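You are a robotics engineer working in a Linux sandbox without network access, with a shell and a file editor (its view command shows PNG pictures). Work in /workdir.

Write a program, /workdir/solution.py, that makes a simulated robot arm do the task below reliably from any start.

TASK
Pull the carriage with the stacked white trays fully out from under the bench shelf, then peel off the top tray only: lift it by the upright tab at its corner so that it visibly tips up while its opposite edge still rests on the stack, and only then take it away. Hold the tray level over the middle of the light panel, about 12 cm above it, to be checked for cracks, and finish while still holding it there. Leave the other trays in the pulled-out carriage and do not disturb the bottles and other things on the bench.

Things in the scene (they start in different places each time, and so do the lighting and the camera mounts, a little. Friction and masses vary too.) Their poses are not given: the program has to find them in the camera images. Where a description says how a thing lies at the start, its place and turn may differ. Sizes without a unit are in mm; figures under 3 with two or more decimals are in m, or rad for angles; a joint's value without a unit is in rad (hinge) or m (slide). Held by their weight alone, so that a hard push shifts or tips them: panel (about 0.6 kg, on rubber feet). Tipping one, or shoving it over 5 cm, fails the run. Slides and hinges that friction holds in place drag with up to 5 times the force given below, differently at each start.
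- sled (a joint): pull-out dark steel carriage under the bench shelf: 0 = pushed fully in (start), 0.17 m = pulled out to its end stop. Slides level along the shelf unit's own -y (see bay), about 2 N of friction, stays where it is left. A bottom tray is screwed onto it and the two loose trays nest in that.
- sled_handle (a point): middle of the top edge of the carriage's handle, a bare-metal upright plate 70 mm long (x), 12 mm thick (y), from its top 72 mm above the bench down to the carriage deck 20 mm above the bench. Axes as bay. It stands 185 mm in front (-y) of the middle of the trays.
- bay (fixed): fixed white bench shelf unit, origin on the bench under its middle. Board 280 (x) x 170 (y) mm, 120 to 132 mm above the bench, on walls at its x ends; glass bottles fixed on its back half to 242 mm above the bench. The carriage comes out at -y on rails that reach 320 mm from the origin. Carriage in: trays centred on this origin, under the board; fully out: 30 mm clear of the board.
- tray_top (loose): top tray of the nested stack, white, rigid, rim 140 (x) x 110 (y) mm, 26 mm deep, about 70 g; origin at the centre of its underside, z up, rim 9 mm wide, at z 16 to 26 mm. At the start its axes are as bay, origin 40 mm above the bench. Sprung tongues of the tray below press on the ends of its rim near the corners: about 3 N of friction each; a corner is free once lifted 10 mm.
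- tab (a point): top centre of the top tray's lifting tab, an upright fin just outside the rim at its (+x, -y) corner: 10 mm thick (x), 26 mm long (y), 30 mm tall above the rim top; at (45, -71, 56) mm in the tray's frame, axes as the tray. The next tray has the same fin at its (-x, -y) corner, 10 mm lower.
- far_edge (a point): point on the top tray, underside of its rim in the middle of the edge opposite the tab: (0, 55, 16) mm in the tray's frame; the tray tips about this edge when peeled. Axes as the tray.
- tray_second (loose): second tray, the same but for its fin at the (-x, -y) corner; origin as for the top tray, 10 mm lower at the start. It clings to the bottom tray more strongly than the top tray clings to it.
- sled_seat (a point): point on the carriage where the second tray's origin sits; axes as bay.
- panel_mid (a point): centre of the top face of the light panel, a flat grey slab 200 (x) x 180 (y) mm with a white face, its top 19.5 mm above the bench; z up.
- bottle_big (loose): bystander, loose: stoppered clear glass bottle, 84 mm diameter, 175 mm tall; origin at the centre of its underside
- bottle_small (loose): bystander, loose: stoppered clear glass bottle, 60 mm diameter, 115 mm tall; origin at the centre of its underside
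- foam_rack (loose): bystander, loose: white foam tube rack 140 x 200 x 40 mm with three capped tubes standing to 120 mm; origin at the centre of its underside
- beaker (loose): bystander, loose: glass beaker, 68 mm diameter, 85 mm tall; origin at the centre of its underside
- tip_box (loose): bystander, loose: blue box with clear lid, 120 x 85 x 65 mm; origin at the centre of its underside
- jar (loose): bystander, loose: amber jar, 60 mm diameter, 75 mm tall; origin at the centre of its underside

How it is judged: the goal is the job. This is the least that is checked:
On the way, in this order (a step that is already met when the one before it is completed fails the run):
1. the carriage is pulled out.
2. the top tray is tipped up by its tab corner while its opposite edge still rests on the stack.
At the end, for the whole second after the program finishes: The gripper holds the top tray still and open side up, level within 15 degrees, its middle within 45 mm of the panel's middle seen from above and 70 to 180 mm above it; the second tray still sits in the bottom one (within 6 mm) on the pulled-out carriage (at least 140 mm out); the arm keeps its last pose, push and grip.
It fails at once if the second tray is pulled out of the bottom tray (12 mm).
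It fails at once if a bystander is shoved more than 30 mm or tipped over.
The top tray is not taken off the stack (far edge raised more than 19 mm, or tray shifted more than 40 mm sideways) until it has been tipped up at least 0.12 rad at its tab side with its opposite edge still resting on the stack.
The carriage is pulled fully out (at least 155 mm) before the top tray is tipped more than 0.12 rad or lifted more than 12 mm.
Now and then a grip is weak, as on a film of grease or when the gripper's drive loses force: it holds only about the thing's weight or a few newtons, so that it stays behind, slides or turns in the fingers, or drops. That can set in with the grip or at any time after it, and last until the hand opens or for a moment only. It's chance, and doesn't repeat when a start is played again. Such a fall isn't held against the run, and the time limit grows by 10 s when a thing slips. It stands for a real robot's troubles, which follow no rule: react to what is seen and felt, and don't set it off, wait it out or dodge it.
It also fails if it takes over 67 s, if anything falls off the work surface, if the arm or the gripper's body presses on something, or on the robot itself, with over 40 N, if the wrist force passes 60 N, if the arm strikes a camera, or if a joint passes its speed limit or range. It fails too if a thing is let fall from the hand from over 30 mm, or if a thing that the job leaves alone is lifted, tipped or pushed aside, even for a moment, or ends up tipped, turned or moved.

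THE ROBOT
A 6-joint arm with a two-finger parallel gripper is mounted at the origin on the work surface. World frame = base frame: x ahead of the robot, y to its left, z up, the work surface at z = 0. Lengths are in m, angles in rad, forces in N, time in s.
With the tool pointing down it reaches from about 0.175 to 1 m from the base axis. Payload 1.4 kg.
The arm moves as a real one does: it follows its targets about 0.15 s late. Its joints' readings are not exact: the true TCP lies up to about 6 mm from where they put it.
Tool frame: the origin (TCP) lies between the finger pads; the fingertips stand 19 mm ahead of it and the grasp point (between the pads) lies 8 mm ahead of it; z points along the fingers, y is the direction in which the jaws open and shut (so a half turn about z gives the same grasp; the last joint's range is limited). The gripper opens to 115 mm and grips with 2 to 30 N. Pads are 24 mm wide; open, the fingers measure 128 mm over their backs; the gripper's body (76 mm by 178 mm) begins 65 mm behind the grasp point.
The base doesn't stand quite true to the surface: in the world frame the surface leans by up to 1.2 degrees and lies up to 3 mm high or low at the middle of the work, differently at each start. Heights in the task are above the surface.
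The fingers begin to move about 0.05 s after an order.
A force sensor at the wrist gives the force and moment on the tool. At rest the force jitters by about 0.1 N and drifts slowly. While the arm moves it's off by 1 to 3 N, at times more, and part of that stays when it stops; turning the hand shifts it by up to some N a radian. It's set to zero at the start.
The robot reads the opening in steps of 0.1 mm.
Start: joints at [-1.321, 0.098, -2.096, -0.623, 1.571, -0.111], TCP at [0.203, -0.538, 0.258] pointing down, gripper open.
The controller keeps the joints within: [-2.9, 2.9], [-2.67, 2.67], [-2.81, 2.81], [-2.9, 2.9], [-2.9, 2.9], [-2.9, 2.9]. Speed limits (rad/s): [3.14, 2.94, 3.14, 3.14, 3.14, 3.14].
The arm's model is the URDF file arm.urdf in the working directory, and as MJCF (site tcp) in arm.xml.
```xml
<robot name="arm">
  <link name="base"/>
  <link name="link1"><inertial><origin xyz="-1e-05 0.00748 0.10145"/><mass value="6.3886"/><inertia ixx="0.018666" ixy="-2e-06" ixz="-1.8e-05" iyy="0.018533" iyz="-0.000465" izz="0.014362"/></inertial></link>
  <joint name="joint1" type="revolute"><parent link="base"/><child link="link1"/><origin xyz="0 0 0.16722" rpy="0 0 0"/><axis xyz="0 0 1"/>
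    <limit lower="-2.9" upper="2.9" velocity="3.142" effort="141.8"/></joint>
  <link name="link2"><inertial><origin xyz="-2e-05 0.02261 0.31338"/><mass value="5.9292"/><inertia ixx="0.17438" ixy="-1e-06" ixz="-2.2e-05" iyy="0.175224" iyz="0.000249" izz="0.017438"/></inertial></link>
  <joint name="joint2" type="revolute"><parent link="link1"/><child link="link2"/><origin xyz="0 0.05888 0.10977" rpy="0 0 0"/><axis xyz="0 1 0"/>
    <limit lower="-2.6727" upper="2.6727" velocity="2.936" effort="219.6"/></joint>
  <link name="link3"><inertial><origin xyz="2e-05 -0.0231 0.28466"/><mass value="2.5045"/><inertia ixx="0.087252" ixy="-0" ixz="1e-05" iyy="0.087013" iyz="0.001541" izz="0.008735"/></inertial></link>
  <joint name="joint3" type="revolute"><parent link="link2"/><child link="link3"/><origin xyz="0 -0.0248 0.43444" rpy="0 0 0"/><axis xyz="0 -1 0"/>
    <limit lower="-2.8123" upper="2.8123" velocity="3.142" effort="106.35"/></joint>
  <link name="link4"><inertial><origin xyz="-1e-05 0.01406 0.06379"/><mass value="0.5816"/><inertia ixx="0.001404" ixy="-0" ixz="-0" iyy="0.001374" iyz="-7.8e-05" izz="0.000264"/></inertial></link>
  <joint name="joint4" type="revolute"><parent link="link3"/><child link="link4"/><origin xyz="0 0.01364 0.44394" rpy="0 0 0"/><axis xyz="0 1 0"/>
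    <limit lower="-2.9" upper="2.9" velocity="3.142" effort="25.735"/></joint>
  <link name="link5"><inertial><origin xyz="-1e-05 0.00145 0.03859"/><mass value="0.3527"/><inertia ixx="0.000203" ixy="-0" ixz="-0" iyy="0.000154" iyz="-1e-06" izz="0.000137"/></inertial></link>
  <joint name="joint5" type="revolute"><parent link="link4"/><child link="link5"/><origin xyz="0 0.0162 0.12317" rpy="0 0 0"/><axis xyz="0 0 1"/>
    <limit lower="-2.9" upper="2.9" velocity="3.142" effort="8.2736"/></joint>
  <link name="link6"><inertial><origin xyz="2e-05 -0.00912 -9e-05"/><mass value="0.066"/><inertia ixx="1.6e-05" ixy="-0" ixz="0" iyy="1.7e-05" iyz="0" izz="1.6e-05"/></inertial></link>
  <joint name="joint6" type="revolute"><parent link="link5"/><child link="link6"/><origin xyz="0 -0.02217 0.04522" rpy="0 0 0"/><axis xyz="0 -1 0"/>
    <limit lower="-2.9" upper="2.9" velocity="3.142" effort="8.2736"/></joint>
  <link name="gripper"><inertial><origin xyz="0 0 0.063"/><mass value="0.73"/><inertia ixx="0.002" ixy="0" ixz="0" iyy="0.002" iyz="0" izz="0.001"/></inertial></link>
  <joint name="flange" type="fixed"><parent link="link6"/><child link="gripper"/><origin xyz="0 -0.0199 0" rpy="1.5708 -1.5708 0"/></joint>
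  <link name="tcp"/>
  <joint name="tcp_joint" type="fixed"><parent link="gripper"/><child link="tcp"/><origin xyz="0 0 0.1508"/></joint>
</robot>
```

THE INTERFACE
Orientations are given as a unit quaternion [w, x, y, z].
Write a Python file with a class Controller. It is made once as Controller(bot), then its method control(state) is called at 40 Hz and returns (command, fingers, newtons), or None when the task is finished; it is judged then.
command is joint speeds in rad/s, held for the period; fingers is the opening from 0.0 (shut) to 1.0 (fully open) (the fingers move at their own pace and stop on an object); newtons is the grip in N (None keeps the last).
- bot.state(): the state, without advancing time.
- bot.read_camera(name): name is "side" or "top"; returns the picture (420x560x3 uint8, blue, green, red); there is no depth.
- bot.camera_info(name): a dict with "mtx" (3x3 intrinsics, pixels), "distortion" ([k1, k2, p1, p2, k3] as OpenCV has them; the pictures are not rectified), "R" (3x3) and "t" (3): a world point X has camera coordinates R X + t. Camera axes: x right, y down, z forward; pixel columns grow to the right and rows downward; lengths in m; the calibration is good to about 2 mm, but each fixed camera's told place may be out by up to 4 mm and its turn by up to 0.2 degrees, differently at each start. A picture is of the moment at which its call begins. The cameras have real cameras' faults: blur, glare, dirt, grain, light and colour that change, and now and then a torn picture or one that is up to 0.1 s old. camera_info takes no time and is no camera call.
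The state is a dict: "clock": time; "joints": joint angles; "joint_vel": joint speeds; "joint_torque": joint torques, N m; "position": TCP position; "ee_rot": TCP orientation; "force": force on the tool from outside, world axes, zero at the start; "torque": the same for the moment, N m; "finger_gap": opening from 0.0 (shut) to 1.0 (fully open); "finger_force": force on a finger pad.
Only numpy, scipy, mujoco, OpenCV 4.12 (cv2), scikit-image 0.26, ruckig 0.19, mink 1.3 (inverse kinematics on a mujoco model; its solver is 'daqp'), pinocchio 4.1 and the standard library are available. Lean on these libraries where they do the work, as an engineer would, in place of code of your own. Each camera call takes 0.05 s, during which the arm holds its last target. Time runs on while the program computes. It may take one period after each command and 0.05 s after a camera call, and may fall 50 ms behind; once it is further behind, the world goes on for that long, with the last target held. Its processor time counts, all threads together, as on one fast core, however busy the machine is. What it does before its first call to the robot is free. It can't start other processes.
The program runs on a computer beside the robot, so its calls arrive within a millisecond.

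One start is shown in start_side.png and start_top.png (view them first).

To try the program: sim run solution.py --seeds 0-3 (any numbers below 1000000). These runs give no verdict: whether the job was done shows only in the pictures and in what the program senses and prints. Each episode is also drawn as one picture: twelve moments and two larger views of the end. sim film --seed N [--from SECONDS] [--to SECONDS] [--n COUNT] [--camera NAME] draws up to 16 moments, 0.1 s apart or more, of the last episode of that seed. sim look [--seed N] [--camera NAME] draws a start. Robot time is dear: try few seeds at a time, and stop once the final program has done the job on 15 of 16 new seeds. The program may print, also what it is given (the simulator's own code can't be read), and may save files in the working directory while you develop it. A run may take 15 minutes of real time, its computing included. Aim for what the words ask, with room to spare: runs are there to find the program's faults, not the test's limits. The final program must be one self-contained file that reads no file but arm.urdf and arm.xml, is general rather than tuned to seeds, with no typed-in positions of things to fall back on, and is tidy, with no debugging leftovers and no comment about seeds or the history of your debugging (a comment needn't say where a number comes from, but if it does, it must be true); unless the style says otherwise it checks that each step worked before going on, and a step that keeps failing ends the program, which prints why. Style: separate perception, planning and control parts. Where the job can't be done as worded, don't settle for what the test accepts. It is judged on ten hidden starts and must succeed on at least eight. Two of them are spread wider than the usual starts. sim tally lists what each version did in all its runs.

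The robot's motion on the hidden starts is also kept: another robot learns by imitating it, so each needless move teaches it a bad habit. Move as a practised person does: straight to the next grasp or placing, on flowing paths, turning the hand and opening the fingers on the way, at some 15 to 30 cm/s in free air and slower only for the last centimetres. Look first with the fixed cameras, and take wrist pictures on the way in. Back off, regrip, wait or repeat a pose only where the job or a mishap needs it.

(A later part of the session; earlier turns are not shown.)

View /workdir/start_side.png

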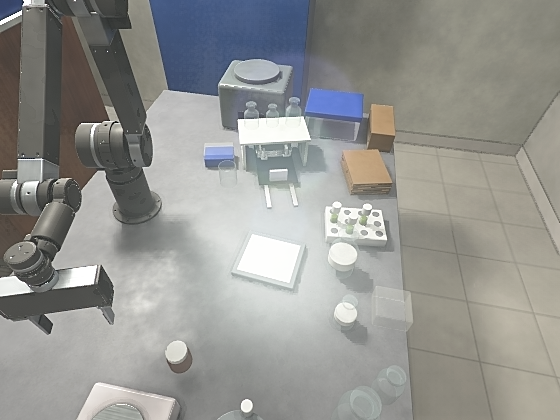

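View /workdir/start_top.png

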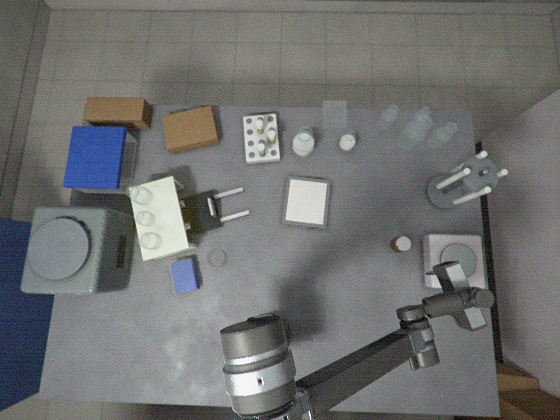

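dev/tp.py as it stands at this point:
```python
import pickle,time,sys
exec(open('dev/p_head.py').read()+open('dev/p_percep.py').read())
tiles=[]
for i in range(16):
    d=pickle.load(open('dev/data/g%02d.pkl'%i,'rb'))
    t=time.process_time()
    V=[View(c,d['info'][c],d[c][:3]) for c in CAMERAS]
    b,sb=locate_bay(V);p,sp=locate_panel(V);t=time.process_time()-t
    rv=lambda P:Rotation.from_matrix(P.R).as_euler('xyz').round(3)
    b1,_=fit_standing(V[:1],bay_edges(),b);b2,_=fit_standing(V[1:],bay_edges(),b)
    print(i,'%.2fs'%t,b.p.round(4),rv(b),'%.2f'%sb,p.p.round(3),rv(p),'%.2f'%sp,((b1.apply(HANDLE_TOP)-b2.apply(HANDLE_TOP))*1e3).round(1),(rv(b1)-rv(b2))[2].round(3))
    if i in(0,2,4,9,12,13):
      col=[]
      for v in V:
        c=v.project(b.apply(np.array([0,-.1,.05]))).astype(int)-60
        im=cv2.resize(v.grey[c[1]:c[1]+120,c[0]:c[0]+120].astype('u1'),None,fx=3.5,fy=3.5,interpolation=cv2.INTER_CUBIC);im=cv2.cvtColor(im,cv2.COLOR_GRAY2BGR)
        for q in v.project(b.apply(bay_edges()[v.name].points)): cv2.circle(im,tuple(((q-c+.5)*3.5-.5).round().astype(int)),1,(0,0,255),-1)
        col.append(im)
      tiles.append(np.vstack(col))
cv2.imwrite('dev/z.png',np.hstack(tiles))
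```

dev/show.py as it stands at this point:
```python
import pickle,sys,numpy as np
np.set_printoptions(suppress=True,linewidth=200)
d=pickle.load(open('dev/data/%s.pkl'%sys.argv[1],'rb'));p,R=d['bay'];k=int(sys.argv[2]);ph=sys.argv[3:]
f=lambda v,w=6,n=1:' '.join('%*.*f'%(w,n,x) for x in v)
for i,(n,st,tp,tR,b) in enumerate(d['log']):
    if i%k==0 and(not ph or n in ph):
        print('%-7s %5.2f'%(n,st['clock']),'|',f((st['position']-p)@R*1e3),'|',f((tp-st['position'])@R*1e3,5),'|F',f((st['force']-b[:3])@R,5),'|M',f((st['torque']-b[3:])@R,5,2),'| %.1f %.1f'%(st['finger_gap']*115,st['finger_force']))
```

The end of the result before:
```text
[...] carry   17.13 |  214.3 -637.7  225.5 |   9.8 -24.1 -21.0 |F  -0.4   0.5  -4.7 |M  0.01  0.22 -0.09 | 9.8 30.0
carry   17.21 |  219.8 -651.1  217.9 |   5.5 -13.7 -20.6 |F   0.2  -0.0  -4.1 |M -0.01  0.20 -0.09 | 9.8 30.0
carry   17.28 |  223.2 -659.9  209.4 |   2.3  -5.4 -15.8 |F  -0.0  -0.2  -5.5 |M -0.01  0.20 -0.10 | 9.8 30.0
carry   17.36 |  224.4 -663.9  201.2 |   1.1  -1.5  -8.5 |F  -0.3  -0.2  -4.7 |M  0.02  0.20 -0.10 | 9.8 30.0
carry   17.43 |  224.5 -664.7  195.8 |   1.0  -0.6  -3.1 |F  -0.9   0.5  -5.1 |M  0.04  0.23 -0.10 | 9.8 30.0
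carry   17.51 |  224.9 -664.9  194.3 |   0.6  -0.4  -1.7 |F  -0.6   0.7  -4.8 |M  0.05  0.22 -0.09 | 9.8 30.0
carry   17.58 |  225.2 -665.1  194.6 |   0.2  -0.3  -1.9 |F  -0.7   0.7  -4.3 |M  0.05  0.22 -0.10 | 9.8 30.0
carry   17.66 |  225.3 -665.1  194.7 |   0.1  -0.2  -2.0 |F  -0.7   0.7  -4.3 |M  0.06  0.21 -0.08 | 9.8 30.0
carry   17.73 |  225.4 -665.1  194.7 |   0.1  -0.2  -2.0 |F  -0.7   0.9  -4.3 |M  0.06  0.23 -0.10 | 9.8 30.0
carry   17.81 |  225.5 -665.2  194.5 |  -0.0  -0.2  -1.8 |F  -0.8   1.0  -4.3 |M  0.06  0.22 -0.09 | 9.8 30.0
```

View /workdir/pics/film_17_3.png

```bash
cd /workdir; cat > dev/pics.py <<'E'
import pickle,sys
exec(open('dev/p_head.py').read()+open('dev/p_percep.py').read())
d=pickle.load(open('dev/data/%s.pkl'%sys.argv[1],'rb'));cols=[]
for ph,t,p,R,fr in d['pics'][1:]:
    col=[]
    for c in CAMERAS:
        v=View(c,d['info'][c],fr[c]);o=np.clip(v.project(p).astype(int)-[65,50],0,[430,320])
        im=cv2.resize(np.median(fr[c],0).astype('u1')[o[1]:o[1]+100,o[0]:o[0]+130],None,fx=4,fy=4,interpolation=cv2.INTER_CUBIC)
        cv2.putText(im,'%s %.1f'%(ph,t),(5,20),0,.7,(0,0,255),2);col.append(im)
    cols.append(np.vstack(col))
cv2.imwrite('dev/z.png',np.hstack(cols))
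E
python3 dev/pics.py x00
```

View /workdir/dev/z.png

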